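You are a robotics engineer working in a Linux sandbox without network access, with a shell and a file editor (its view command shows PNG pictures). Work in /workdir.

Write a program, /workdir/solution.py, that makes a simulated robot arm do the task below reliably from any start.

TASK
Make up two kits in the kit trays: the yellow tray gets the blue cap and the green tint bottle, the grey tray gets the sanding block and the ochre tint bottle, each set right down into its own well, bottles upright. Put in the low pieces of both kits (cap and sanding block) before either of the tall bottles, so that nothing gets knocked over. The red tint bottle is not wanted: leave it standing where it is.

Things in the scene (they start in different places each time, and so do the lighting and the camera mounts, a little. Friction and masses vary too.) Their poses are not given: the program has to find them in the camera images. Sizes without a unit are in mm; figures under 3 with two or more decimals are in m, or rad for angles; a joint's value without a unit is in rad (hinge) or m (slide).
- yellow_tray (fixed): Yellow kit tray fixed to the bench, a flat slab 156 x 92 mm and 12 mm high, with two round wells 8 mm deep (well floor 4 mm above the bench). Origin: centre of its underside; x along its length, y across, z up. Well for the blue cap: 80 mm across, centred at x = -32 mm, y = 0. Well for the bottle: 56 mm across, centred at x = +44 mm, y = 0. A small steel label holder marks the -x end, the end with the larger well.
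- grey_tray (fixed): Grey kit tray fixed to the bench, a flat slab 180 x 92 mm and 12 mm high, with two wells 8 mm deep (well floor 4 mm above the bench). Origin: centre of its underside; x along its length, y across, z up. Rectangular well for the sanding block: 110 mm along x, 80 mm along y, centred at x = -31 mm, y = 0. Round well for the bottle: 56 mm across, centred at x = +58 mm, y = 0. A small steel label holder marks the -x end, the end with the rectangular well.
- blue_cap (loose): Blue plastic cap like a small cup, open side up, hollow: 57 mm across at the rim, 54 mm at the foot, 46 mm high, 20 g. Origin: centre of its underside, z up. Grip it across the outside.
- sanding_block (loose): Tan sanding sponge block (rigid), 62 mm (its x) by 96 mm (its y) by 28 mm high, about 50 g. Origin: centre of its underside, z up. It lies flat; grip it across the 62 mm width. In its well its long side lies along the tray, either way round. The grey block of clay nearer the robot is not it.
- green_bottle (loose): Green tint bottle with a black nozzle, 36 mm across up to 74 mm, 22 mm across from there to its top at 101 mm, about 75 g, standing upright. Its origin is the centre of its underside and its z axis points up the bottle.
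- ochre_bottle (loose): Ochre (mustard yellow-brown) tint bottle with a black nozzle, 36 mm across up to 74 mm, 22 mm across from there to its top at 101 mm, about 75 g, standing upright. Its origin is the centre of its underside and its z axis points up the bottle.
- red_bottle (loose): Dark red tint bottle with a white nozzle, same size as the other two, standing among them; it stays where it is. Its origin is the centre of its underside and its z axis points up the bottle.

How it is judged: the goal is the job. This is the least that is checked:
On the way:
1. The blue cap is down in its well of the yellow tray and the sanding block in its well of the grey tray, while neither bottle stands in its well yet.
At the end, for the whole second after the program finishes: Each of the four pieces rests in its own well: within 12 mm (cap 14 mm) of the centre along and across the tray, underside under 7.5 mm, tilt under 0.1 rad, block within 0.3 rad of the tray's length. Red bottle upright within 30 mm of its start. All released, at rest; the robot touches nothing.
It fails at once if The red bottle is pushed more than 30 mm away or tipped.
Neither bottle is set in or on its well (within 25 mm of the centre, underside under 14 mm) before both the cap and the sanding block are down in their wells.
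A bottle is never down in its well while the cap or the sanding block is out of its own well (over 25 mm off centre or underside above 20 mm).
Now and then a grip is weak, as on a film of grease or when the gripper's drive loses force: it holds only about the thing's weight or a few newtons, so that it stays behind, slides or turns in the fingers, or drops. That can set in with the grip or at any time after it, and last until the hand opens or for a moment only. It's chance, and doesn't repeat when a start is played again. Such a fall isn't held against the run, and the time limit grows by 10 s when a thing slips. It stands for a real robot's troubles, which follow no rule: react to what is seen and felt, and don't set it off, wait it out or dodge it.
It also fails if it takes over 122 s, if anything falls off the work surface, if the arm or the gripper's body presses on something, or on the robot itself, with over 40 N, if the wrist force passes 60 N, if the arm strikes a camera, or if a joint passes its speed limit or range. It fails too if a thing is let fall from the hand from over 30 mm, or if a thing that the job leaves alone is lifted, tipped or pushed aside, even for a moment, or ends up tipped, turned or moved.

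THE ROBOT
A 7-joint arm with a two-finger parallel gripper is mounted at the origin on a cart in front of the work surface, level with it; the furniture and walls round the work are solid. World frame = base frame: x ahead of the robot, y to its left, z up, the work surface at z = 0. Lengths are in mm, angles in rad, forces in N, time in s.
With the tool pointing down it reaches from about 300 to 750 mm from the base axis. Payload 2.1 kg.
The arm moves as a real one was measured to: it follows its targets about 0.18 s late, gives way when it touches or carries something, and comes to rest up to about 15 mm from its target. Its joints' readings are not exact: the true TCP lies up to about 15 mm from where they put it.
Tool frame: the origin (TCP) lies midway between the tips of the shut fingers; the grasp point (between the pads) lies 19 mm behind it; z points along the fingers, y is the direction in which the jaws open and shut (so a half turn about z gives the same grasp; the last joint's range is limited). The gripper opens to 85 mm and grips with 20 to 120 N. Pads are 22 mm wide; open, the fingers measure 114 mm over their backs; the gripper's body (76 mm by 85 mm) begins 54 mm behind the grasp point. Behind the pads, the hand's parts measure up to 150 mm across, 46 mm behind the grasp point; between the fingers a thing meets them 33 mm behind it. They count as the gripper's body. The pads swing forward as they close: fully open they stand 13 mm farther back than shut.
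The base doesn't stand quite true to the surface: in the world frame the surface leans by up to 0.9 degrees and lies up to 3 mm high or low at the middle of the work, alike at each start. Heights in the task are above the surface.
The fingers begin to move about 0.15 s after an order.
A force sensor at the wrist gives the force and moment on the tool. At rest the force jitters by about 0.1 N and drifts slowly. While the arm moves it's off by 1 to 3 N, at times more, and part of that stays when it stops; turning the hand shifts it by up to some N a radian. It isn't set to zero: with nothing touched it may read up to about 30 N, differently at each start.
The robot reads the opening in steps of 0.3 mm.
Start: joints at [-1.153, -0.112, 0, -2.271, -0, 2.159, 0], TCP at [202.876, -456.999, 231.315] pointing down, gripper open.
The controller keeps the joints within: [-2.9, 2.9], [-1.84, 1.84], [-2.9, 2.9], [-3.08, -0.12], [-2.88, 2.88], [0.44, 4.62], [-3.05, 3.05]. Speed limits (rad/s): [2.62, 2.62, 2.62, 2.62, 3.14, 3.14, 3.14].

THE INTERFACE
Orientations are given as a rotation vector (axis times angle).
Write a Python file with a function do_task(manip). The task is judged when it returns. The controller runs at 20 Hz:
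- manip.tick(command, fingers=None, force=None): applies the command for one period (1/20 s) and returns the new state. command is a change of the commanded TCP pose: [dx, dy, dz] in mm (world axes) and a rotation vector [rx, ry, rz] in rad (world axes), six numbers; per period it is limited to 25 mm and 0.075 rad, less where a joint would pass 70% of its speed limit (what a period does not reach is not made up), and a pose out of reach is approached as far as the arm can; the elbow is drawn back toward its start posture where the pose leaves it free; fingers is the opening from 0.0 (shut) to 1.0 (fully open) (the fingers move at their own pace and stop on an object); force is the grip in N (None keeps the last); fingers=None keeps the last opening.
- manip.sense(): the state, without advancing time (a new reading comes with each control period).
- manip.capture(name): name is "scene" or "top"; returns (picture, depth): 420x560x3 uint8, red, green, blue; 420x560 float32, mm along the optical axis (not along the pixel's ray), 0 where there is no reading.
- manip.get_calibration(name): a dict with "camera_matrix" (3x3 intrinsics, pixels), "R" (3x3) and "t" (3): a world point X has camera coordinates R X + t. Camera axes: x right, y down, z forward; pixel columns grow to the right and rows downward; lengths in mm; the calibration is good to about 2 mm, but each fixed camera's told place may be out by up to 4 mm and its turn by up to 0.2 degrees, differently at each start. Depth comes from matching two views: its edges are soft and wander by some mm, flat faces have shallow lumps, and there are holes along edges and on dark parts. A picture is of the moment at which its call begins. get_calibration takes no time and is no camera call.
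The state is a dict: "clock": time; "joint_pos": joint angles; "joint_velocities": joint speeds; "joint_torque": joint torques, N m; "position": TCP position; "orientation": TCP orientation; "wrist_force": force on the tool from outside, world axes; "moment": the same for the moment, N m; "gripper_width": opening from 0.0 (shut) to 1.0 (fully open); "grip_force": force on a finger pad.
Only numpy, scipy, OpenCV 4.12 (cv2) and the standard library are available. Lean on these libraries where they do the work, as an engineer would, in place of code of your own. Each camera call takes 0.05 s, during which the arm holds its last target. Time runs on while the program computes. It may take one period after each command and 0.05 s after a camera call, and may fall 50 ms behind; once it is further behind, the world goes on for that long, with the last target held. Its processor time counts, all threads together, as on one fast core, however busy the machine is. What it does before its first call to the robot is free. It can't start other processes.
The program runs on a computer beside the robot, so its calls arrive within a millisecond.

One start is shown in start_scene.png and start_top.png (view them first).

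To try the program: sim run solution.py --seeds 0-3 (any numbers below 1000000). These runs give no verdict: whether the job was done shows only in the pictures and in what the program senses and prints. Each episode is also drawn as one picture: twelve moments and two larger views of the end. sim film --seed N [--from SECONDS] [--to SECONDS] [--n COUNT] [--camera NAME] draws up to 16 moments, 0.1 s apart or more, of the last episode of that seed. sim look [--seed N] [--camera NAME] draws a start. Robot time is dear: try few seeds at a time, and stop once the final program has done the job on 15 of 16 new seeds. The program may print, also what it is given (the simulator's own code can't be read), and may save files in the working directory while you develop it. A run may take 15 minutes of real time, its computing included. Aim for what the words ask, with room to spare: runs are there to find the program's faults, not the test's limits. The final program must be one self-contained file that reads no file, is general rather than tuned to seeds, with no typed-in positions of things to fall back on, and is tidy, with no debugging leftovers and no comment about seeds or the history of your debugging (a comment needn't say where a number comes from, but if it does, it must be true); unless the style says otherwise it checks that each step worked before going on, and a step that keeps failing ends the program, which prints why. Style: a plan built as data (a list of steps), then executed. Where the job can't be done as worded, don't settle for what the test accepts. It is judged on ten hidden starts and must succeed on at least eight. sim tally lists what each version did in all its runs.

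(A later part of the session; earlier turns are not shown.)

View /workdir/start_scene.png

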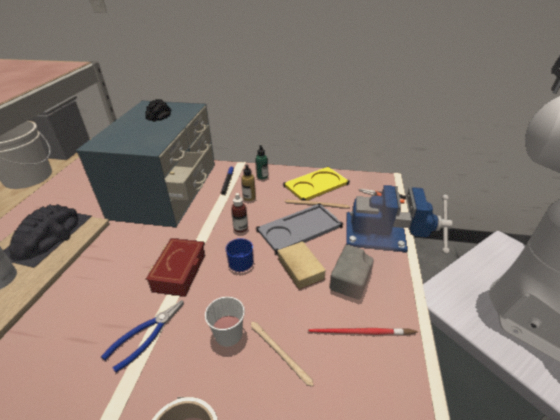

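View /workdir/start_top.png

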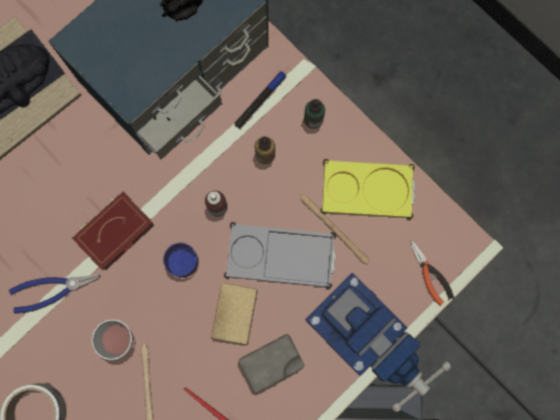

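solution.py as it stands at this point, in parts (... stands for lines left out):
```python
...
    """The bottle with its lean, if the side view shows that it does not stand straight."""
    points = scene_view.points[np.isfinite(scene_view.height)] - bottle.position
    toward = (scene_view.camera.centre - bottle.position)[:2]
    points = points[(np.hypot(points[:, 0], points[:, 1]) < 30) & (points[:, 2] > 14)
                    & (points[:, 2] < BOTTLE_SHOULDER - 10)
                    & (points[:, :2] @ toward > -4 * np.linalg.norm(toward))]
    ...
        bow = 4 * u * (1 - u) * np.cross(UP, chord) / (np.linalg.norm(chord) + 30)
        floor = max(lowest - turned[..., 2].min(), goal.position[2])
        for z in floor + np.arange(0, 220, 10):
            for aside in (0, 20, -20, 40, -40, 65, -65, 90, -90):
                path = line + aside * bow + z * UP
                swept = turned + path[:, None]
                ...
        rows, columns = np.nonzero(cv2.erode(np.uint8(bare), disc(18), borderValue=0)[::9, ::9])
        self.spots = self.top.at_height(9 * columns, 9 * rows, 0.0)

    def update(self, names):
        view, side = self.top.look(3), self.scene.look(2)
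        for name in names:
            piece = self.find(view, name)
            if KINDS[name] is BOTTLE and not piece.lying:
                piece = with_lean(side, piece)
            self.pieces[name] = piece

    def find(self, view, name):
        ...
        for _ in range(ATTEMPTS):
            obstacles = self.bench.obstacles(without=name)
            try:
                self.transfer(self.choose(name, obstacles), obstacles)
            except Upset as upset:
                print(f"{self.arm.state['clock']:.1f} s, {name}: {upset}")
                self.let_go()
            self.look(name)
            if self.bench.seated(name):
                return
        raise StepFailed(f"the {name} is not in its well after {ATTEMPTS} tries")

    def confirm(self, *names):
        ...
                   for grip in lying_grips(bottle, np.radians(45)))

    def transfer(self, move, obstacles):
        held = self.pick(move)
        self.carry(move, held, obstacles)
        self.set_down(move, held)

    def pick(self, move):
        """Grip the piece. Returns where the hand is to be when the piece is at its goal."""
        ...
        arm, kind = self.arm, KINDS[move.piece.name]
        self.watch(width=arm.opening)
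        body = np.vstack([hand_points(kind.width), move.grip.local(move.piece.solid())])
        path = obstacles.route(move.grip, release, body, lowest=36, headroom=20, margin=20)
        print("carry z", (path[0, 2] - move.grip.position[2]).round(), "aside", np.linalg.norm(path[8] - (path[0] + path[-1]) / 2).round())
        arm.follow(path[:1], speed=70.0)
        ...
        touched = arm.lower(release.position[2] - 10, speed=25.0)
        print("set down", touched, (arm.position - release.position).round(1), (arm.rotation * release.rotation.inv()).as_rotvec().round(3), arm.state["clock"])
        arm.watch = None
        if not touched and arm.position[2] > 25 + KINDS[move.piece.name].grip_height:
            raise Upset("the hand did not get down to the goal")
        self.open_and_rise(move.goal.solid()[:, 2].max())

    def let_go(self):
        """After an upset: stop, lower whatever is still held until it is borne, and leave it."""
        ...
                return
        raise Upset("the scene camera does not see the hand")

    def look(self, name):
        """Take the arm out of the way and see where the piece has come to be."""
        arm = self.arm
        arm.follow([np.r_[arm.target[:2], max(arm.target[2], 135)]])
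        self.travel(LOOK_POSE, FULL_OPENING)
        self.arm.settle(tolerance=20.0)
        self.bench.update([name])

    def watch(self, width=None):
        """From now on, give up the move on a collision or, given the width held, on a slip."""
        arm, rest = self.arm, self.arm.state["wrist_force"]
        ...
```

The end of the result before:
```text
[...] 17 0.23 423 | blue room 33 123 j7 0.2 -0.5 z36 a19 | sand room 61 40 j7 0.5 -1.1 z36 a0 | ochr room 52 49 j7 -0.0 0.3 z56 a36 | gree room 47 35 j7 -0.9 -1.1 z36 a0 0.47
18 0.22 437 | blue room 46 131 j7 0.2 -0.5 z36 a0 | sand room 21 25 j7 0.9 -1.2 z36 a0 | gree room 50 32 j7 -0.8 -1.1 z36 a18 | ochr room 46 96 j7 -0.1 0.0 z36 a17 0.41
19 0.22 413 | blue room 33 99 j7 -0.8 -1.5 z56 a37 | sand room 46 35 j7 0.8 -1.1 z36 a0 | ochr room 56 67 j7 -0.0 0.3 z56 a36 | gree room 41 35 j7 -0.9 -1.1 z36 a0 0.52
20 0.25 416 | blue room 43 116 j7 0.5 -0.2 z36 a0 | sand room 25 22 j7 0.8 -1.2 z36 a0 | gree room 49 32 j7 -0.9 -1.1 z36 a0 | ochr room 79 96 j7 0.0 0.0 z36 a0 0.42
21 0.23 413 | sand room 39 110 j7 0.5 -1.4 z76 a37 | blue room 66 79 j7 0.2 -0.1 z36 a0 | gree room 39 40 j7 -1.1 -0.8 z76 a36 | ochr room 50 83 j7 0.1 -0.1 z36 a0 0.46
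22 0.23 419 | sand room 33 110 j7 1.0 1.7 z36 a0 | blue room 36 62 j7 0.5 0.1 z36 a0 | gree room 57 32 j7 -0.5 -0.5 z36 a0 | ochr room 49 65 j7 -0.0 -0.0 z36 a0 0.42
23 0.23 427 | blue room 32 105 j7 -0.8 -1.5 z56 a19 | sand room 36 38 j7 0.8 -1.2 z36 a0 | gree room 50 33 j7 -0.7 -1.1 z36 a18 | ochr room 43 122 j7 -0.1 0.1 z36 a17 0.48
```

```bash
cd /workdir; python3 - <<'E'
s=open('solution.py').read()
def rep(o,n):
    global s
    assert s.count(o)==1,o
    s=s.replace(o,n)
rep("for aside in (0, 20, -20, 40, -40, 65, -65, 90, -90):","for aside in sorted(range(-84, 85, 12), key=abs):")
rep("headroom=20, margin=20","headroom=18, margin=18")
rep('''    def update(self, names):
        view, side = self.top.look(3), self.scene.look(2)
        for name in names:
            piece = self.find(view, name)
            if KINDS[name] is BOTTLE and not piece.lying:
                piece = with_lean(side, piece)
''','''    def update(self, names, may_lean=False):
        view = self.top.look(3)
        for name in names:
            piece = self.find(view, name)
            if may_lean and KINDS[name] is BOTTLE and not piece.lying:
                piece = with_lean(self.scene.look(4), piece)
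''')
rep("(points[:, 2] > 14)","(points[:, 2] > 17)")
rep("< 33:","< 30:")
rep('''                self.transfer(self.choose(name, obstacles), obstacles)
''','''                as_felt = self.transfer(self.choose(name, obstacles), obstacles)
''')
rep('''                self.let_go()
            self.look(name)
''','''                self.let_go()
                as_felt = False
            self.withdraw()
            self.bench.update([name], may_lean=not as_felt)
''')
rep('''        held = self.pick(move)
        self.carry(move, held, obstacles)
        self.set_down(move, held)
''','''        """Make the move. True if the piece was felt to land at the height expected."""
        release = self.pick(move)
        self.carry(move, release, obstacles)
        return self.set_down(move, release)
''')
rep('''        if not touched and arm.position[2] > 25 + KINDS[move.piece.name].grip_height:
            raise Upset("the hand did not get down to the goal")
        self.open_and_rise(move.goal.solid()[:, 2].max())
''','''        landed = touched and abs(arm.position[2] - release.position[2]) < 4.5
        self.open_and_rise(move.goal.solid()[:, 2].max())
        return landed
''')
rep('''    def look(self, name):
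        """Take the arm out of the way and see where the piece has come to be."""''','''    def withdraw(self):
        """Take the arm out of the cameras' way."""''')
rep('''        self.bench.update([name])

''','''
''')
open('solution.py','w').write(s)
E
mkdir -p logs; cat > dev.py <<'E'
import sys;sys.path.insert(0,'/workdir')
import numpy as np,pickle,solution
class W:
    def __init__(s,m): s.m=m;s.log=[];s.caps=[];s.get_calibration=m.get_calibration;s.sense=m.sense
    def tick(s,c,**k):
        st=s.m.tick(c,**k);s.log.append((st,s.K.arm.target+0,s.K.arm.offset+0,k));return st
    def capture(s,n):
        r=s.m.capture(n);s.caps.append((n,s.m.sense()['clock'],r[0],r[1].astype('f2') if 0 else (r[1]*10).clip(0,65000).astype('u2')));return r
def do_task(m,fn=solution.do_task):
    w=W(m);o=solution.Kitter.__init__
    def init(k,mm): w.K=k;o(k,mm)
    solution.Kitter.__init__=init
    try: fn(w)
    finally:
        cal={n:m.get_calibration(n) for n in('top','scene')};tag='logs/r%.1f'%cal['top']['t'][0];print(tag)
        pickle.dump((cal,w.log),open(tag+'.pkl','wb'));pickle.dump([c for c in w.caps if c[0]=='top' or c[1]<1][:50],open(tag+'_c.pkl','wb'))
E
sim run dev.py --seeds 0-1
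```

```text
seed 0: ran (77.53 s, 1.18 s of it while the program computed)
  peaks (forces smoothed over 0.04 s; joint_speed as a share of its limit): {'wrist_N': 10.4, 'joint_speed': 0.34}
  printed:
    align [-7.4  0.2 -4.1] 5.75
    grip err [1.  1.  0.5] 7.75
    gripped 60.56001170960187 50.87740480899811 [ 1.8 -0.  -0.8]
    carry z 66.0 aside 33.0
    align [-8.5  0.8 -5. ] 13.75
    set down True [ 0.7  0.  -1.9] [ 0.003  0.002 -0.001] 15.55
    seated? sanding_block [6.6 1.6 0.8] -0.01 0.0
    align [-8.2  1.6 -5. ] 22.3083
    grip err [ 0.5 -0.3  1.2] 24.2583
    gripped 60.56001170960187 51.319844126701355 [-0.3  0.  -0.9]
    carry z 31.0 aside 0.0
    align [-8.3  2.5 -4.1] 26.1583
    28.0 s, sanding_block: the hand ran into something
    seated? sanding_block [-1.3  4.3  0. ] -0.006 0.0
    33.2 s, done: seat sanding_block
    align [-7.4 -0.3 -3.6] 36.275
    grip err [0.5 0.5 1.3] 37.925
    gripped 55.208196721311474 31.734794995318225 [ 1.8  0.  -1. ]
    carry z 36.0 aside 0.0
    align [-7.8  1.1 -4.1] 41.425
    set down True [ 0.7  0.2 -0.5] [-0.004  0.007  0.   ] 43.025
    seated? blue_cap [ 1.2 -2.1  0. ] 1.519 0.0
    46.6 s, done: seat blue_cap
    seated? blue_cap [ 1.2 -2.1  0. ] 1.519 0.0
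    seated? sanding_block [-1.3  4.3  0. ] -0.007 0.0
    46.8 s, done: confirm blue_cap, sanding_block
    align [-7.8  1.8 -7.1] 49.8667
    grip err [ 0.6 -0.2  0.3] 52.7667
    gripped 34.364285714285714 44.87973153591156 [ 0.9  0.  -0.5]
    carry z 36.0 aside 0.0
    align [-6.9  2.6 -6.6] 56.4667
    set down True [-1.5 -0.1 -0.7] [ 0.002 -0.001 -0.001] 58.2167
    seated? ochre_bottle [2.7 1.4 0. ] -1.451 0.0
    61.7 s, done: seat ochre_bottle
    align [-8.1  2.6 -7.1] 64.6333
    grip err [ 1.  -0.2 -0.9] 66.9333
    gripped 34.364285714285714 44.80432569980621 [0.1 0.  0.3]
    carry z 36.0 aside 0.0
    align [-7.9  1.1 -5.1] 69.9833
    set down True [-0.6 -0.  -0.1] [ 0.002 -0.001 -0.003] 72.1833
    seated? green_bottle [1.2 2.5 0. ] 1.519 0.0
    76.0 s, done: seat green_bottle
    seated? blue_cap [ 1.2 -2.1  0. ] 1.519 0.0
    seated? sanding_block [-1.3  4.3  0. ] -0.007 0.0
    seated? green_bottle [1.2 2.5 0. ] 1.519 0.0
    seated? ochre_bottle [2.7 1.5 0. ] -1.451 0.0
    76.2 s, done: confirm blue_cap, sanding_block, green_bottle, ochre_bottle
    logs/r240.4
seed 1: ran (67.32 s, 1.17 s of it while the program computed)
  peaks (forces smoothed over 0.04 s; joint_speed as a share of its limit): {'wrist_N': 9.24, 'joint_speed': 0.45}
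  printed:
    align [-1.   1.5 -3.5] 5.1833
    grip err [-0.7 -0.6  1. ] 8.0833
    gripped 55.208196721311474 31.86111058050301 [1.3 0.  0.4]
    carry z 36.0 aside 0.0
    align [-0.5  5.6 -6. ] 12.6333
    set down True [-0.3  0.6 -2.3] [ 0.007  0.006 -0.001] 15.4833
    seated? blue_cap [ 1.8 -2.7  0. ] 1.487 0.0
    19.0 s, done: seat blue_cap
    align [-2.9  0.8 -4.5] 22.5833
    grip err [0.3 0.8 1.2] 24.3333
    gripped 60.56001170960187 50.949039459228516 [ 1.7 -0.  -1.6]
    carry z 36.0 aside 0.0
    align [-1.1  2.1 -4.5] 28.2333
    set down True [-2.9 -0.9 -1.7] [ 0.006 -0.002  0.001] 30.1333
    seated? sanding_block [2.2 5.9 0. ] -0.003 0.0
    34.4 s, done: seat sanding_block
    seated? blue_cap [ 1.8 -2.7  0. ] 1.487 0.0
    seated? sanding_block [2.3 5.9 0. ] -0.003 0.0
    34.5 s, done: confirm blue_cap, sanding_block
    align [-1.2  6.6 -9. ] 37.15
    grip err [1.1 0.1 0.5] 40.1
    gripped 34.364285714285714 44.786630272865295 [ 1.2 -0.   0.1]
    carry z 56.0 aside 22.0
    align [-2.3  2.2 -5.5] 45.3
    set down True [1.4 0.6 1.4] [ 0.002 -0.001 -0.001] 47.75
    seated? ochre_bottle [ 0.8 -4.4  0. ] 1.565 0.0
    51.4 s, done: seat ochre_bottle
    align [-1.5  5.7 -7.9] 54.1083
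    grip err [ 0.2 -0.1  0.5] 56.9583
    gripped 34.364285714285714 44.7807776927948 [ 0.4  0.  -1. ]
    carry z 36.0 aside 0.0
    align [-1.7  4.9 -5.9] 60.0083
    set down True [-0.5  0.   0.3] [-0.    -0.003  0.   ] 62.0083
    seated? green_bottle [2.7 1.7 0. ] 1.487 0.0
    65.8 s, done: seat green_bottle
    seated? blue_cap [ 1.8 -2.7  0. ] 1.487 0.0
    seated? sanding_block [2.3 5.9 0. ] -0.002 0.0
    seated? green_bottle [2.7 1.7 0. ] 1.487 0.0
    seated? ochre_bottle [ 0.8 -4.4  0. ] 1.565 0.0
    66.0 s, done: confirm blue_cap, sanding_block, green_bottle, ochre_bottle
    logs/r231.9
seed 0 drawn, picture: /workdir/pics/film_33_0.png
seed 1 drawn, picture: /workdir/pics/film_33_1.png
2 run
```

View /workdir/pics/film_33_0.png

```bash
cd /workdir; cat > show.py <<'E'
import sys,pickle,numpy as np
from scipy.spatial.transform import Rotation as Ro
np.set_printoptions(precision=1,suppress=True,linewidth=220)
cal,L=pickle.load(open(f'logs/r{sys.argv[1]}.pkl','rb'));st=int(sys.argv[4]) if len(sys.argv)>4 else 1
for s,t,o,k in [l for l in L if float(sys.argv[2])<=l[0]['clock']<=float(sys.argv[3])][::st]:
    print('%.2f'%s['clock'],t,s['position']+o-t,s['wrist_force'],(s['moment']*10),'w%.1f f%.1f'%(s['gripper_width']*85,s['grip_force']),(Ro.from_rotvec(s['orientation']).apply([0,0,1000])[:2]),k or '')
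E
python3 show.py 240.4 6 17 2; echo; python3 show.py 240.4 26 29.5
```

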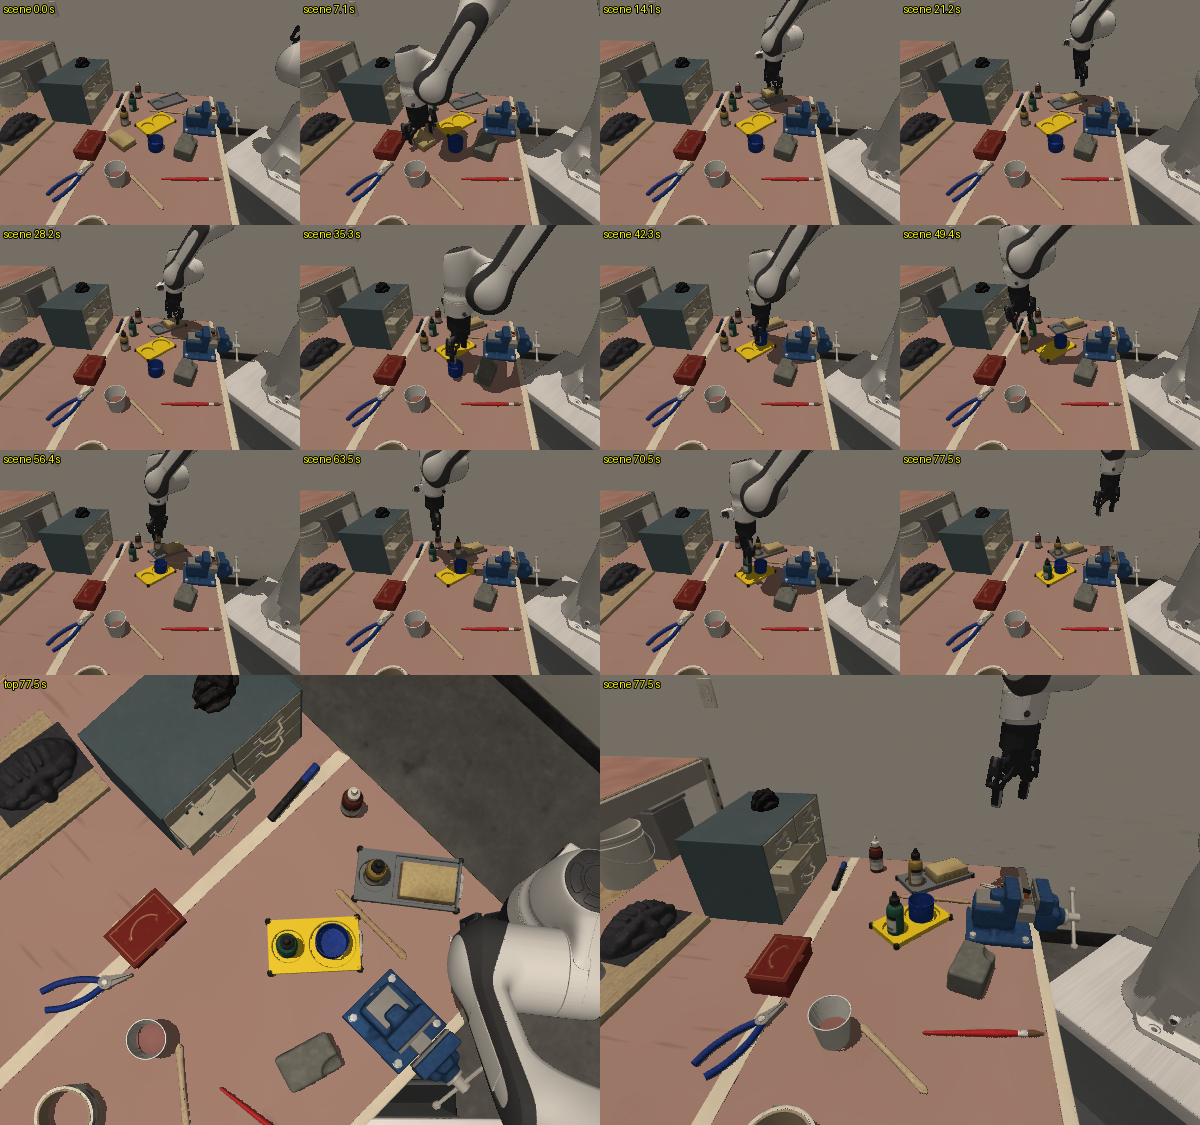

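```text
6.00 [419.2 390.4  42. ] [-1.6  0.1 -0.8] [  4.6   9.2 -14.7] [ 2.1 -1.  -0.3] w85.1 f0.0 [ 9.9 -4.3] 
6.10 [419.2 390.4  42. ] [ 0.4 -0.5 -0.4] [  4.2   9.1 -15.1] [ 1.8 -1.  -0.2] w85.1 f0.0 [10.  -2.9] 
6.20 [419.2 390.4  41.3] [ 0.2 -0.8 -0.1] [  4.1   8.8 -15.2] [ 1.8 -0.8 -0.2] w85.1 f0.0 [ 8.2 -2.9] 
6.30 [419.2 390.4  37.5] [-0.2 -0.4  3.4] [  3.8   8.7 -15.2] [ 1.9 -0.8 -0.3] w85.1 f0.0 [ 7.  -2.7] 
6.40 [419.2 390.4  31.5] [-0.8 -0.1  8.7] [  3.9   8.8 -15. ] [ 1.9 -0.8 -0.3] w85.1 f0.0 [ 5.7 -3.6] 
6.50 [419.2 390.4  25.5] [-1.5 -0.4 12.4] [  3.4   8.7 -14.8] [ 1.9 -0.7 -0.3] w85.1 f0.0 [ 3.6 -5.7] 
6.60 [419.2 390.4  19.5] [-1.5 -0.7 14.3] [  3.7   8.5 -14.9] [ 1.9 -0.8 -0.3] w85.1 f0.0 [ 2.  -6.5] 
6.70 [419.2 390.4  13.9] [-1.1 -0.9 14.6] [  4.5   8.9 -14.7] [ 1.9 -0.9 -0.3] w85.1 f0.0 [ 0.7 -6.3] 
6.80 [419.2 390.4  10. ] [-0.6 -0.8 12.4] [  3.5   8.7 -15.2] [ 2.  -0.8 -0.3] w85.1 f0.0 [-0.3 -5.6] 
6.90 [419.2 390.4   7.6] [-0.3 -0.5  8.9] [  3.6   8.6 -14.3] [ 1.9 -0.9 -0.3] w85.1 f0.0 [-1.6 -5. ] 
7.00 [419.2 390.4   7. ] [-0.2 -0.   4.9] [  3.7   8.9 -15.4] [ 1.9 -0.9 -0.4] w85.1 f0.0 [-2.7 -4.4] 
7.10 [419.2 390.4   7. ] [-0.   0.4  2.2] [  3.8   9.1 -15.1] [ 2.1 -0.9 -0.2] w85.1 f0.0 [-3.3 -3.9] 
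7.20 [419.2 390.4   7. ] [0.2 0.7 1.4] [  3.9   9.1 -15.2] [ 2.1 -0.9 -0.4] w85.1 f0.0 [-3.3 -3.4] 
7.30 [419.2 390.4   7. ] [0.5 0.8 1.4] [  4.    8.8 -15.1] [ 2.  -1.  -0.4] w85.1 f0.0 [-2.8 -2.8] 
7.40 [419.2 390.4   7. ] [0.7 0.8 1.2] [  4.    8.7 -15. ] [ 1.8 -1.  -0.4] w85.1 f0.0 [-2.3 -2.4] 
7.50 [419.2 390.4   7. ] [0.9 0.8 1.1] [  4.1   8.6 -15. ] [ 1.9 -1.  -0.4] w85.1 f0.0 [-2.  -2.2] 
7.60 [419.2 390.4   7. ] [1.1 0.8 0.9] [  4.1   8.8 -15.2] [ 1.8 -1.  -0.3] w85.1 f0.0 [-1.8 -1.9] 
7.70 [419.2 390.4   7. ] [1.  0.9 0.7] [  4.1   8.8 -15.2] [ 1.9 -1.1 -0.3] w85.1 f0.0 [-1.7 -1.7] 
7.80 [419.2 390.4   7. ] [1.  1.  0.4] [  4.3   9.1 -15.2] [ 1.9 -1.  -0.4] w85.1 f0.0 [-1.6 -1.5] {'fingers': 0.0, 'force': 45.0}
7.90 [419.2 390.4   7. ] [0.9 1.1 0.1] [  4.1   9.  -15.1] [ 1.9 -1.1 -0.4] w85.1 f0.0 [-1.7 -1.4] {'fingers': 0.0, 'force': 45.0}
8.00 [419.2 390.4   7. ] [ 1.   1.1 -0. ] [  4.1   8.9 -15.1] [ 1.9 -1.  -0.3] w73.0 f0.0 [-1.7 -1.2] {'fingers': 0.0, 'force': 45.0}
8.10 [419.2 390.4   7. ] [1.2 1.3 0.4] [  4.2   8.9 -13.8] [ 2.5 -1.4 -0.4] w60.6 f51.0 [-0.9 -0.6] {'fingers': 0.0, 'force': 45.0}
8.20 [419.2 390.4   7. ] [1.5 1.7 0.8] [  3.8   8.9 -15.3] [ 2.  -0.9 -0.3] w60.6 f50.9 [-0.1  0.6] {'fingers': 0.0, 'force': 45.0}
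8.30 [419.2 390.4   9. ] [ 1.3  1.6 -1.8] [  3.3   8.1 -12. ] [-0.4  0.8 -0.3] w60.6 f51.4 [-0.7  0. ] 
8.40 [419.2 390.4  14.5] [ 1.3  1.6 -7.3] [  3.5   8.4 -12.4] [ 0.6 -0.2 -0.3] w60.6 f51.3 [-0.9  0. ] 
8.50 [419.2 390.4  22.6] [  1.4   1.6 -15.1] [  3.8   8.7 -15.5] [ 1.7 -0.8 -0.3] w60.6 f50.9 [-1.2  0.7] 
8.60 [419.2 390.4  32.2] [  2.    2.1 -23.4] [  3.9   8.3 -16.3] [ 1.6 -0.6 -0.4] w60.6 f50.9 [-0.3  3. ] 
8.70 [419.2 390.4  42.6] [  3.5   3.4 -28.6] [  3.8   8.5 -16.1] [ 1.8 -0.9 -0.3] w60.6 f50.9 [3.5 7.3] 
8.80 [419.2 390.4  52.7] [  4.7   4.  -29.5] [  4.3   8.9 -16.3] [ 1.7 -0.9 -0.3] w60.6 f50.9 [5.9 8.8] 
8.90 [419.2 390.4  61.7] [  5.5   4.4 -26.4] [  3.9   8.2 -16. ] [ 1.5 -0.8 -0.3] w60.6 f50.9 [7.6 8.6] 
9.00 [419.2 390.4  68.6] [  5.8   4.6 -20.7] [  3.7   8.3 -14.8] [ 1.6 -0.6 -0.3] w60.6 f50.9 [8.8 8. ] 
9.10 [419.2 390.4  72.5] [  5.7   4.6 -13.8] [  3.6   8.7 -15.3] [ 1.7 -0.8 -0.3] w60.6 f50.9 [9.6 7.1] 
9.20 [419.2 390.2  73. ] [ 5.2  4.8 -6.8] [  4.    8.4 -14.9] [ 1.7 -0.8 -0.3] w60.6 f50.9 [9.7 6.3] 
9.30 [419.2 388.4  73. ] [ 4.4  5.9 -3.5] [  4.    8.8 -15.1] [ 1.9 -0.8 -0.3] w60.6 f50.9 [9.2 5.4] 
9.40 [419.3 385.   73. ] [ 3.2  7.7 -3.5] [  3.6   8.9 -15.2] [ 1.9 -0.7 -0.3] w60.6 f50.9 [7.4 3.8] 
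9.50 [419.3 380.   73. ] [ 2.   9.6 -4.8] [  3.8   9.  -15.8] [ 1.9 -0.8 -0.4] w60.6 f50.9 [4.2 0.7] 
9.60 [419.4 373.5  73. ] [ 1.2 11.9 -5.3] [  4.2   8.5 -15.1] [ 1.9 -0.7 -0.4] w60.6 f50.9 [ 1.8 -2.3] 
9.70 [419.5 365.7  73. ] [ 0.8 15.  -4.6] [  4.    8.9 -15.8] [ 2.  -1.  -0.4] w60.6 f51.0 [ 0.9 -4.5] 
9.80 [420.  356.6  73. ] [ 0.1 18.5 -3.3] [  3.9   9.2 -15.4] [ 2.2 -1.  -0.4] w60.6 f51.0 [ 0.3 -6.4] 
9.90 [420.5 346.3  73. ] [-0.7 21.6 -1.7] [  3.3   9.3 -15.6] [ 2.2 -0.8 -0.4] w60.6 f51.0 [-1.1 -8.3] 
10.00 [421.3 335.   73. ] [-1.4 24.  -0.3] [  3.6   9.5 -15.9] [ 2.1 -1.  -0.4] w60.6 f51.0 [ -3.4 -10.4] 
10.10 [422.4 322.8  73. ] [-2.2 25.8  0.6] [  4.2   8.9 -15.1] [ 2.1 -1.1 -0.4] w60.6 f51.0 [ -6.4 -12.9] 
10.20 [423.9 309.8  73. ] [-2.6 27.8  0.9] [  3.4   9.2 -15.9] [ 2.1 -1.1 -0.5] w60.6 f50.9 [ -7.9 -13.6] 
10.30 [425.8 296.   73. ] [-3.1 29.9  0.4] [  3.9   8.5 -15.1] [ 2.1 -1.2 -0.6] w60.6 f50.9 [ -8.5 -13.2] 
10.40 [428.1 281.6  73. ] [-4.  31.9 -0.4] [  3.6   9.2 -15.3] [ 2.1 -1.3 -0.6] w60.6 f50.9 [ -9.  -12.6] 
10.50 [430.8 266.7  73. ] [-4.9 33.8 -1. ] [  3.8   8.4 -15. ] [ 2.  -1.2 -0.6] w60.6 f50.9 [ -9.4 -11.9] 
10.60 [434.2 251.5  73. ] [-6.3 35.3 -1. ] [  4.1   8.3 -15.4] [ 2.  -1.3 -0.7] w60.6 f50.9 [ -9.6 -11.2] 
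10.70 [437.9 236.1  73. ] [-7.5 36.5 -0.4] [  4.4   8.3 -14.6] [ 2.  -1.3 -0.7] w60.6 f50.9 [ -9.3 -10.2] 
10.80 [442.1 220.4  73. ] [-8.7 37.1  0.3] [  3.1   7.8 -15.3] [ 1.9 -1.4 -0.7] w60.6 f50.9 [-9.  -9.4] 
10.90 [447.  204.8  73. ] [-10.2  37.3   0.8] [  4.4   8.1 -15.7] [ 1.8 -1.4 -0.7] w60.6 f50.9 [-8.5 -8.4] 
11.00 [452.3 189.3  73. ] [-11.6  37.3   0.9] [  3.8   8.3 -15.9] [ 1.7 -1.4 -0.8] w60.6 f50.9 [-8.  -7.5] 
11.10 [457.9 174.   73. ] [-13.   37.2   0.6] [  3.7   7.6 -15.9] [ 1.5 -1.4 -0.7] w60.6 f50.9 [-7.8 -6.7] 
11.20 [464. 159.  73.] [-14.5  36.9   0.1] [  2.9   9.  -16.1] [ 1.6 -1.6 -0.8] w60.6 f50.9 [-7.6 -6. ] 
11.30 [470.5 144.5  73. ] [-15.5  36.4  -0.1] [  3.3   7.9 -15.1] [ 1.6 -1.6 -0.8] w60.6 f50.9 [-7.4 -5.4] 
11.40 [477.  130.3  73. ] [-16.4  35.7  -0. ] [  3.9   7.9 -15.9] [ 1.6 -1.7 -0.8] w60.6 f50.9 [-7.  -4.6] 
11.50 [483.9 116.9  73. ] [-18.1  34.3   0.1] [  3.9   8.1 -16.8] [ 1.6 -1.8 -0.7] w60.6 f50.9 [-6.4 -3.9] 
11.60 [490.8 104.1  73. ] [-20.2  32.5   0.2] [  3.4   8.1 -15.3] [ 1.5 -1.9 -0.8] w60.6 f50.9 [-5.6 -3. ] 
11.70 [497.7  92.   73. ] [-22.8  30.6   0.4] [  3.5   7.6 -15.5] [ 1.4 -1.7 -0.9] w60.6 f50.9 [-4.4 -2. ] 
11.80 [504.5  80.7  73. ] [-24.4  29.    1.8] [  3.7   8.1 -15.6] [ 1.3 -1.8 -0.9] w60.6 f50.9 [-0.9 -0.5] 
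11.90 [511.   70.3  73. ] [-24.2  27.7   4.3] [  4.3   7.6 -15.5] [ 1.3 -1.7 -0.9] w60.6 f50.9 [5.8 1.5] 
12.00 [517.3  60.9  73. ] [-23.   26.6   6.1] [  4.1   7.5 -15.8] [ 1.3 -1.7 -0.9] w60.6 f50.9 [12.4  3. ] 
12.10 [523.1  52.4  73. ] [-21.4  25.1   6.3] [  3.9   7.9 -15.7] [ 1.3 -1.7 -0.8] w60.6 f50.9 [16.8  3.6] 
12.20 [528.2  44.9  73. ] [-19.9  23.4   5.2] [  4.    7.7 -14.8] [ 1.3 -1.7 -0.9] w60.6 f50.9 [17.5  3.3] 
12.30 [532.9  38.7  73. ] [-18.4  21.1   3.7] [  3.7   8.2 -15.9] [ 1.4 -1.8 -0.9] w60.6 f50.9 [16.1  2.4] 
12.40 [536.8  33.5  73. ] [-16.4  18.5   2.3] [  3.4   8.2 -16.2] [ 1.3 -1.8 -0.8] w60.6 f50.9 [14.1  1.4] 
12.50 [539.8  29.5  73. ] [-13.9  15.7   1.4] [  4.1   8.5 -15.6] [ 1.3 -2.  -0.9] w60.6 f50.9 [12.2  0.5] 
12.60 [541.8  26.7  73. ] [-11.1  12.7   0.9] [  4.4   8.3 -15.3] [ 1.3 -2.1 -0.9] w60.6 f50.9 [10.5 -0.3] 
12.70 [542.9  25.3  73. ] [-8.2  9.4  0.7] [  4.1   7.5 -15.6] [ 1.4 -2.1 -0.9] w60.6 f50.9 [ 9.  -0.9] 
12.80 [543.   25.1  71.8] [-5.3  6.2  1.6] [  4.2   8.1 -15.6] [ 1.4 -2.3 -1. ] w60.6 f50.9 [ 7.6 -1.3] 
12.90 [543.   25.1  64.4] [-3.3  4.   8.6] [  4.1   7.8 -15.3] [ 1.4 -2.  -0.9] w60.6 f50.9 [ 6.7 -1.6] 
13.00 [543.   25.1  54.4] [-2.8  2.8 16.1] [  4.4   7.7 -14.8] [ 1.5 -2.3 -0.9] w60.6 f50.9 [ 3.5 -2. ] 
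13.10 [543.   25.1  47. ] [-4.1  2.1 17.8] [  4.1   8.4 -15.5] [ 1.5 -2.1 -0.9] w60.6 f50.9 [-5.  -2.3] 
13.20 [543.   25.1  45.8] [-4.7  1.7 11.4] [  3.9   7.9 -15.4] [ 1.5 -2.3 -0.9] w60.6 f50.9 [-10.8  -2.5] 
13.30 [543.   25.1  45.8] [-4.3  1.5  5. ] [  4.2   7.7 -16.4] [ 1.5 -2.3 -1. ] w60.6 f50.9 [-14.   -2.7] 
13.40 [543.   25.1  45.8] [-3.1  1.3  1.8] [  3.7   8.1 -15.8] [ 1.6 -2.3 -0.9] w60.6 f50.9 [-14.9  -2.7] 
13.50 [543.   25.1  45.8] [-1.4  1.1  1.1] [  3.8   8.3 -15.6] [ 1.6 -2.4 -1. ] w60.6 f50.9 [-13.7  -2.2] 
13.60 [543.   25.1  45.8] [-0.   0.7  1.2] [  4.1   7.9 -15.6] [ 1.5 -2.5 -0.9] w60.6 f50.9 [-12.   -1.7] 
13.80 [543.   25.1  45.8] [-0.2  0.7  0.5] [  4.    7.7 -15.5] [ 1.4 -2.4 -0.9] w60.6 f50.9 [-10.   -0.9] 
13.90 [543.   25.1  43.8] [-0.   0.6  2.5] [  3.9   8.  -15.4] [ 1.6 -2.2 -1. ] w60.6 f50.9 [-9.5 -0.6] 
14.00 [543.   25.1  41.3] [0.2 0.6 4.6] [  4.    8.2 -15.1] [ 1.5 -2.3 -1. ] w60.6 f50.9 [-8.5 -0.2] 
14.10 [543.   25.1  38.8] [0.5 0.7 5.5] [  3.8   8.1 -14.9] [ 1.5 -2.3 -0.9] w60.6 f50.9 [-7.5  0.2] 
14.20 [543.   25.1  36.3] [0.6 0.7 5.4] [  4.    8.1 -15.5] [ 1.5 -2.2 -0.9] w60.6 f50.9 [-7.2  0.4] 
14.30 [543.   25.1  33.8] [0.6 0.4 5.3] [  4.    8.1 -15.4] [ 1.4 -2.3 -0.9] w60.6 f50.9 [-7.1  0.6] 
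14.40 [543.   25.1  31.3] [0.7 0.1 5.5] [  4.3   7.5 -15.5] [ 1.4 -2.4 -0.9] w60.6 f50.9 [-6.6  0.8] 
14.50 [543.   25.1  28.8] [ 0.8 -0.   5.9] [  4.1   8.1 -15.2] [ 1.5 -2.2 -0.8] w60.6 f50.9 [-6.2  1. ] 
14.60 [543.   25.1  26.3] [0.9 0.  6.3] [  4.    8.  -15.5] [ 1.4 -2.3 -0.9] w60.6 f50.9 [-5.7  1.3] 
14.70 [543.   25.1  23.8] [1.  0.2 6.6] [  4.1   8.  -15.6] [ 1.4 -2.3 -0.9] w60.6 f50.9 [-5.1  1.6] 
14.80 [543.   25.1  21.3] [1.  0.4 6.6] [  4.1   7.9 -15.3] [ 1.4 -2.3 -1. ] w60.6 f50.9 [-4.7  1.8] 
14.90 [543.   25.1  18.8] [0.9 0.4 6.4] [  3.9   7.7 -15.6] [ 1.4 -2.3 -0.9] w60.6 f50.9 [-4.3  2. ] 
15.00 [543.   25.1  16.3] [0.9 0.3 6.1] [  3.8   7.9 -15.6] [ 1.5 -2.2 -1. ] w60.6 f50.9 [-4.1  2.2] 
15.10 [543.   25.1  13.8] [0.8 0.1 6. ] [  3.9   8.3 -15.2] [ 1.4 -2.2 -0.9] w60.6 f50.9 [-3.9  2.3] 
15.20 [543.   25.1  11.3] [0.7 0.1 6. ] [  4.    7.7 -15.3] [ 1.4 -2.2 -0.9] w60.6 f50.9 [-3.6  2.5] 
15.30 [543.   25.1   8.8] [0.6 0.1 6.2] [  4.1   7.7 -15.5] [ 1.2 -2.2 -0.9] w60.6 f50.9 [-3.3  2.7] 
15.40 [543.   25.1   6.3] [ 0.6 -0.   6.5] [  3.9   7.5 -15.3] [ 0.6 -2.1 -0.9] w60.6 f50.9 [-2.8  2.8] 
15.50 [543.   25.1   3.8] [ 0.5 -0.2  6.7] [  3.8   7.8 -14.4] [ 1.4 -2.1 -0.8] w60.6 f51.1 [-2.5  2.9] 
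15.60 [543.7  25.2  10. ] [ 0. -0.  0.] [ 0.2  7.8 -7.8] [-0.7  7.5 -2.3] w60.6 f51.9 [-1.9  3.2] {'fingers': 0.9948236671717867, 'force': None}
15.70 [543.7  25.2  10. ] [ 0.1 -0.1  0.2] [ 0.3  8.1 -9.7] [-0.4  7.5 -2.2] w60.6 f51.6 [-1.6  3.5] {'fingers': 0.9948236671717867, 'force': None}
15.80 [543.7  25.2  10. ] [ 0.1 -0.1  0.1] [  4.1   8.  -15.3] [ 1.4 -2.2 -0.9] w73.2 f0.0 [-1.4  4.2] {'fingers': 0.9948236671717867, 'force': None}
15.90 [543.7  25.2  10. ] [0.1 0.  0.2] [  4.1   8.  -15.2] [ 1.4 -2.1 -1. ] w84.2 f0.0 [-1.5  4.8] {'fingers': 0.9948236671717867, 'force': None}
16.00 [543.7  25.2  10. ] [0.1 0.2 0.2] [  4.2   8.1 -15. ] [ 1.5 -2.3 -1. ] w84.5 f0.0 [-1.5  5.2] {'fingers': 0.9948236671717867, 'force': None}
16.10 [543.8  25.4  14.6] [-0.   0.1 -4.5] [  4.3   8.2 -15. ] [ 1.4 -2.1 -0.9] w84.5 f0.0 [-1.5  5.6] 
16.20 [543.8  25.4  25.1] [  0.    0.2 -14.9] [  4.    8.  -15.5] [ 1.4 -2.  -0.9] w84.5 f0.0 [-1.4  6.1] 
16.30 [543.8  25.4  36.7] [  1.2   0.1 -24.5] [  4.    7.5 -16.1] [ 1.3 -1.9 -0.9] w84.5 f0.0 [2.2 6.5] 
16.40 [543.8  25.4  44.8] [  3.2   0.1 -26.2] [  3.4   7.5 -15.6] [ 1.3 -2.1 -0.9] w84.5 f0.0 [7.8 7.1] 
16.50 [543.8  25.4  47.3] [  4.4   0.1 -19.1] [  4.2   8.1 -15.1] [ 1.3 -2.1 -0.9] w84.5 f0.0 [10.6  7.7] 
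16.60 [543.8  25.4  56.5] [  5.2   0.3 -18.9] [  3.9   7.9 -14.8] [ 1.4 -2.1 -0.9] w84.5 f0.0 [12.1  8.4] 
16.70 [543.8  25.4  71.9] [  5.1   0.5 -26. ] [  3.7   8.4 -15.5] [ 1.5 -1.9 -0.9] w84.5 f0.0 [11.5  8.8] 
16.80 [543.8  25.4  90.5] [  4.4   0.6 -34.7] [  4.4   8.2 -15.7] [ 1.3 -2.1 -0.9] w84.5 f0.0 [8.9 9.3] 
16.90 [543.8  25.4 109.1] [  3.4   0.7 -39.5] [  5.    8.  -15.7] [ 1.2 -2.2 -0.9] w84.5 f0.0 [ 6.9 10.1] 
17.00 [543.8  25.4 124.5] [  2.1   0.7 -38.3] [  4.1   7.7 -15.3] [ 1.2 -2.2 -0.9] w84.5 f0.0 [ 6.2 11. ] 

26.01 [542.8  23.   43. ] [ 1.   0.1 -2.3] [  3.9   7.9 -15.1] [ 1.8 -2.  -0.9] w60.6 f51.3 [  6.3 -11.9] 
26.16 [542.8  23.   43. ] [ 0.7 -0.2 -0.1] [  4.2   7.5 -15.9] [ 1.6 -2.2 -0.8] w60.6 f51.3 [  6.  -12.3] 
26.21 [542.8  23.   43. ] [0.6 0.5 1.4] [  4.    7.7 -15.7] [ 1.7 -2.1 -0.9] w60.6 f51.3 [  6.1 -12.4] 
26.26 [542.8  23.   43. ] [0.5 0.5 1.8] [  4.    7.9 -15.4] [ 1.7 -2.1 -0.8] w60.6 f51.3 [  6.1 -12.3] 
26.31 [542.8  23.   43. ] [0.3 0.5 1.7] [  4.1   7.8 -15.7] [ 1.8 -2.2 -0.8] w60.6 f51.3 [  5.9 -12.1] 
26.36 [542.8  23.   43. ] [-0.1  0.4  1.5] [  3.9   7.6 -15.6] [ 1.7 -2.2 -0.9] w60.6 f51.3 [  5.2 -11.8] 
26.41 [542.8  23.   43. ] [-0.5  0.3  1.2] [  3.8   7.7 -15.6] [ 1.7 -2.  -0.9] w60.6 f51.3 [  4.4 -11.5] 
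26.46 [542.8  23.   43. ] [-0.9  0.2  0.9] [  3.8   7.8 -15.6] [ 1.6 -2.  -0.9] w60.6 f51.3 [  3.6 -11.2] 
26.51 [542.8  23.   43. ] [-1.2  0.2  0.7] [  3.8   7.8 -15.5] [ 1.7 -2.  -1. ] w60.6 f51.3 [  3.1 -10.7] 
26.56 [542.8  23.   42.2] [-1.3  0.3  1.4] [  3.9   8.1 -15.6] [ 1.7 -2.  -0.8] w60.6 f51.3 [  2.9 -10.3] 
26.61 [542.8  23.   41. ] [-1.3  0.3  2.7] [  4.    7.8 -15.4] [ 1.7 -2.1 -0.9] w60.6 f51.3 [ 2.9 -9.9] 
26.66 [542.8  23.   39.8] [-1.3  0.3  3.9] [  3.9   8.  -15.3] [ 1.6 -2.1 -0.9] w60.6 f51.3 [ 2.9 -9.5] 
26.71 [542.8  23.   38.5] [-1.3  0.2  5.2] [  4.    7.8 -15.6] [ 1.6 -2.1 -0.9] w60.6 f51.3 [ 2.8 -9.1] 
26.76 [542.8  23.   37.2] [-1.4  0.1  6.3] [  4.    7.6 -15.7] [ 1.6 -2.2 -0.9] w60.6 f51.3 [ 2.5 -8.8] 
26.81 [542.8  23.   36. ] [-1.7  0.   7.4] [  4.    7.7 -15.6] [ 1.6 -2.3 -0.9] w60.6 f51.3 [ 2.  -8.5] 
26.86 [542.8  23.   34.8] [-2.  -0.1  8.4] [  3.7   7.7 -15.5] [ 1.5 -2.2 -0.9] w60.6 f51.3 [ 1.3 -8.2] 
26.91 [542.8  23.   33.5] [-2.4 -0.1  9.3] [  3.9   8.  -15.5] [ 1.7 -2.1 -1. ] w60.6 f51.3 [ 0.5 -7.9] 
26.96 [542.8  23.   32.2] [-2.8 -0.1  9.9] [  4.    7.9 -15.1] [ 1.7 -2.3 -0.9] w60.6 f51.3 [-0.8 -7.6] 
27.01 [542.8  23.   31. ] [-3.3 -0.1 10.1] [  4.1   7.8 -15. ] [ 1.6 -2.4 -0.9] w60.6 f51.3 [-2.6 -7.3] 
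27.06 [542.8  23.   29.8] [-4.  -0.1 10. ] [  4.2   7.9 -15.5] [ 1.6 -2.3 -1. ] w60.6 f51.3 [-5.  -7.1] 
27.11 [542.8  23.   28.5] [-4.7 -0.   9.7] [  4.6   8.2 -15.5] [ 1.6 -2.3 -0.9] w60.6 f51.3 [-7.4 -6.8] 
27.16 [542.8  23.   27.2] [-5.1  0.   9.2] [  4.    7.8 -15.3] [ 1.7 -2.3 -1. ] w60.6 f51.3 [-8.9 -6.5] 
27.21 [542.8  23.   26. ] [-5.4  0.   8.6] [  3.6   8.  -15.4] [ 1.6 -2.3 -1. ] w60.6 f51.3 [-9.8 -6.1] 
27.26 [542.8  23.   24.8] [-5.6  0.1  8. ] [  4.4   8.1 -15.8] [ 1.6 -2.4 -1. ] w60.6 f51.3 [-10.1  -5.8] 
27.31 [542.8  23.   23.5] [-5.6  0.1  7.5] [  4.3   7.9 -16.1] [ 1.5 -2.3 -1. ] w60.6 f51.3 [-10.2  -5.4] 
27.36 [542.8  23.   22.2] [-5.7  0.1  7. ] [  3.9   7.9 -15.7] [ 1.5 -2.4 -0.8] w60.6 f51.3 [-10.1  -5.1] 
27.41 [542.8  23.   21. ] [-5.7  0.1  6.7] [  4.1   8.  -15.3] [ 1.7 -2.4 -1. ] w60.6 f51.3 [-9.9 -4.8] 
27.46 [542.8  23.   19.8] [-5.7  0.   6.4] [  3.9   8.  -15.3] [ 1.7 -2.2 -1. ] w60.6 f51.3 [-9.5 -4.5] 
27.51 [542.8  23.   18.5] [-5.6  0.1  6.3] [  4.3   8.4 -15.1] [ 1.7 -2.4 -0.9] w60.6 f51.3 [-9.2 -4.2] 
27.56 [542.8  23.   17.2] [-5.6  0.   6.3] [  4.    8.  -15.5] [ 1.6 -2.3 -0.9] w60.6 f51.3 [-8.7 -4. ] 
27.61 [542.8  23.   16. ] [-5.5  0.   6.3] [  4.    8.1 -15.4] [ 1.7 -2.3 -1. ] w60.6 f51.3 [-8.3 -3.7] 
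27.66 [542.8  23.   14.8] [-5.5  0.   6.4] [  4.    8.2 -15.5] [ 1.6 -2.3 -0.9] w60.6 f51.3 [-7.9 -3.5] 
27.71 [542.8  23.   13.5] [-5.4  0.   6.5] [  3.8   8.  -15.3] [ 1.6 -2.3 -0.9] w60.6 f51.3 [-7.4 -3.3] 
27.76 [542.8  23.   12.2] [-5.3  0.   6.7] [  3.8   8.1 -15.5] [ 1.5 -2.2 -0.8] w60.6 f51.3 [-7. -3.] 
27.81 [542.8  23.   11. ] [-5.2  0.   6.7] [  3.9   8.  -15.2] [ 1.5 -2.1 -0.9] w60.6 f51.3 [-6.7 -2.8] 
27.86 [542.8  23.    9.8] [-4.8  0.   6.9] [  3.8   8.  -15.4] [ 1.7 -2.2 -0.9] w60.6 f51.3 [-6.2 -2.6] 
27.91 [542.8  23.    8.5] [-4.4  0.1  7. ] [  4.2   7.8 -15.4] [ 1.7 -2.2 -0.9] w60.6 f51.3 [-5.9 -2.4] 
27.96 [542.8  23.    7.2] [-4.   0.1  7. ] [  3.8   7.8 -15.5] [ 1.6 -2.1 -0.9] w60.6 f51.3 [-5.5 -2.3] 
28.01 [542.8  23.    6. ] [-3.5  0.1  7.2] [-7.7  7.8 11.4] [ 0.7 25.9 -0.9] w60.6 f55.0 [-5.2 -2.1] 
28.06 [539.3  23.1  13.2] [ 0.6 -0.   0.2] [  4.3   7.9 -14.6] [ 1.6 -2.7 -0.9] w60.6 f51.3 [-4. -2.] 
28.11 [539.3  23.1  12.4] [1.1 0.  0.9] [  0.8   7.9 -12.4] [ 1.   5.2 -1. ] w60.6 f51.5 [-3.5 -1.9] 
28.16 [539.3  23.1  10.9] [1.3 0.1 2.5] [  4.1   8.1 -15.5] [ 1.5 -2.  -0.9] w60.6 f51.3 [-3.1 -1.9] 
28.21 [539.3  23.1   9.6] [ 1.3 -0.   3.8] [  4.    8.3 -15.3] [ 1.8 -2.3 -1. ] w60.6 f51.3 [-3.2 -1.9] 
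28.26 [539.3  23.1   8.5] [1.3 0.  4.8] [  4.1   8.7 -14.6] [ 2.4 -3.4 -0.7] w60.6 f51.4 [-3.3 -1.9] 
28.31 [539.3  23.1   8. ] [1.3 0.  5.3] [  4.1   8.5 -14.1] [ 2.7 -3.1 -0.8] w60.6 f51.4 [-3.4 -1.9] 
28.36 [539.3  23.1   8. ] [ 1.3 -0.   5.3] [  4.2   8.7 -13.7] [ 2.7 -3.  -0.8] w60.6 f51.5 [-3.3 -1.9] 
28.41 [539.3  23.1   8. ] [1.3 0.  5.2] [  4.1   8.6 -13.5] [ 2.7 -3.  -0.8] w60.6 f51.5 [-3.4 -1.9] 
28.46 [539.3  23.1   8. ] [ 1.2 -0.   5.2] [  4.    8.8 -13.4] [ 2.7 -3.  -0.9] w60.6 f51.6 [-3.5 -1.9] 
28.51 [539.3  23.1   8. ] [ 1.2 -0.   5.2] [  3.8   8.6 -12.6] [ 2.8 -2.3 -0.9] w60.6 f51.7 [-3.4 -1.9] 
28.56 [539.3  23.1   8. ] [1.2 0.  5.2] [  3.5   8.6 -12.1] [ 2.7 -1.8 -1. ] w60.6 f51.7 [-3.5 -1.9] 
28.61 [539.3  23.1   8. ] [1.2 0.  5.2] [  3.3   8.6 -11.7] [ 2.7 -1.2 -0.9] w60.6 f51.8 [-3.4 -1.9] 
28.66 [539.3  23.1   8. ] [ 1.2 -0.   5.2] [  3.2   8.5 -11.2] [ 2.6 -0.8 -0.9] w60.6 f51.8 [-3.5 -1.9] {'fingers': 0.9948236671717867, 'force': None}
28.71 [539.3  23.1   8. ] [1.2 0.  5.2] [  3.    8.6 -10.9] [ 2.6 -0.4 -1. ] w60.6 f51.8 [-3.4 -1.9] {'fingers': 0.9948236671717867, 'force': None}
28.76 [539.3  23.1   8. ] [ 1.2 -0.   5.2] [  3.    8.7 -10.7] [ 2.8 -0.2 -1. ] w60.6 f51.9 [-3.4 -1.9] {'fingers': 0.9948236671717867, 'force': None}
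28.81 [539.3  23.1   8. ] [ 0.9 -0.   4.6] [  4.    8.1 -14.5] [ 1.6 -2.3 -0.9] w66.2 f0.0 [-4.4 -1.9] {'fingers': 0.9948236671717867, 'force': None}
28.86 [539.3  23.1   8. ] [ 0.4 -0.1  3.3] [  3.8   8.  -14.8] [ 1.6 -2.2 -0.9] w73.2 f0.0 [-6. -2.] {'fingers': 0.9948236671717867, 'force': None}
28.91 [539.3  23.1   8. ] [-0.1 -0.1  1.7] [  3.9   7.9 -14.9] [ 1.5 -2.3 -0.9] w79.7 f0.0 [-7.4 -1.9] {'fingers': 0.9948236671717867, 'force': None}
28.96 [539.3  23.1   8. ] [-0.6 -0.1  0.2] [  4.    8.1 -14.9] [ 1.5 -2.2 -0.9] w84.2 f0.0 [-8.6 -1.9] {'fingers': 0.9948236671717867, 'force': None}
29.01 [539.3  23.1   8. ] [-0.9 -0.  -1.1] [  4.3   8.  -15. ] [ 1.6 -2.2 -0.8] w84.5 f0.0 [-9.4 -1.8] {'fingers': 0.9948236671717867, 'force': None}
29.06 [539.3  23.1   8. ] [-1.2 -0.1 -2.1] [  4.    8.2 -15.1] [ 1.5 -2.2 -0.9] w84.5 f0.0 [-10.   -1.8] {'fingers': 0.9948236671717867, 'force': None}
29.11 [538.2  23.    6.4] [-0.2  0.  -1.1] [  4.    7.8 -15. ] [ 1.5 -2.3 -0.9] w84.5 f0.0 [-10.3  -1.8] 
29.16 [538.2  23.    7.8] [-0.3 -0.  -2.8] [  4.3   7.6 -14.9] [ 1.5 -2.3 -0.9] w84.5 f0.0 [-10.7  -1.8] 
29.21 [538.2  23.   10.1] [-0.3 -0.  -5.2] [  4.    7.8 -15.4] [ 1.5 -2.3 -0.8] w84.5 f0.0 [-10.9  -1.8] 
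29.26 [538.2  23.   13.1] [-0.3 -0.1 -8.3] [  3.9   7.9 -15.1] [ 1.5 -2.3 -0.9] w84.5 f0.0 [-10.9  -1.8] 
29.31 [538.2  23.   16.8] [ -0.2  -0.1 -11.9] [  3.8   7.8 -15. ] [ 1.5 -2.2 -0.9] w84.5 f0.0 [-10.7  -1.8] 
29.36 [538.2  23.   21.2] [  0.2  -0.1 -16. ] [  3.9   7.7 -15.2] [ 1.5 -2.1 -0.9] w84.5 f0.0 [-9.9 -1.8] 
29.41 [538.2  23.   26.1] [  1.   -0.1 -20.1] [  3.8   7.6 -15.3] [ 1.5 -2.2 -0.9] w84.5 f0.0 [-8.2 -1.8] 
29.46 [538.2  23.   31.5] [  2.1  -0.1 -24. ] [  3.9   8.2 -15.7] [ 1.5 -2.3 -0.9] w84.5 f0.0 [-5.5 -1.7]
```

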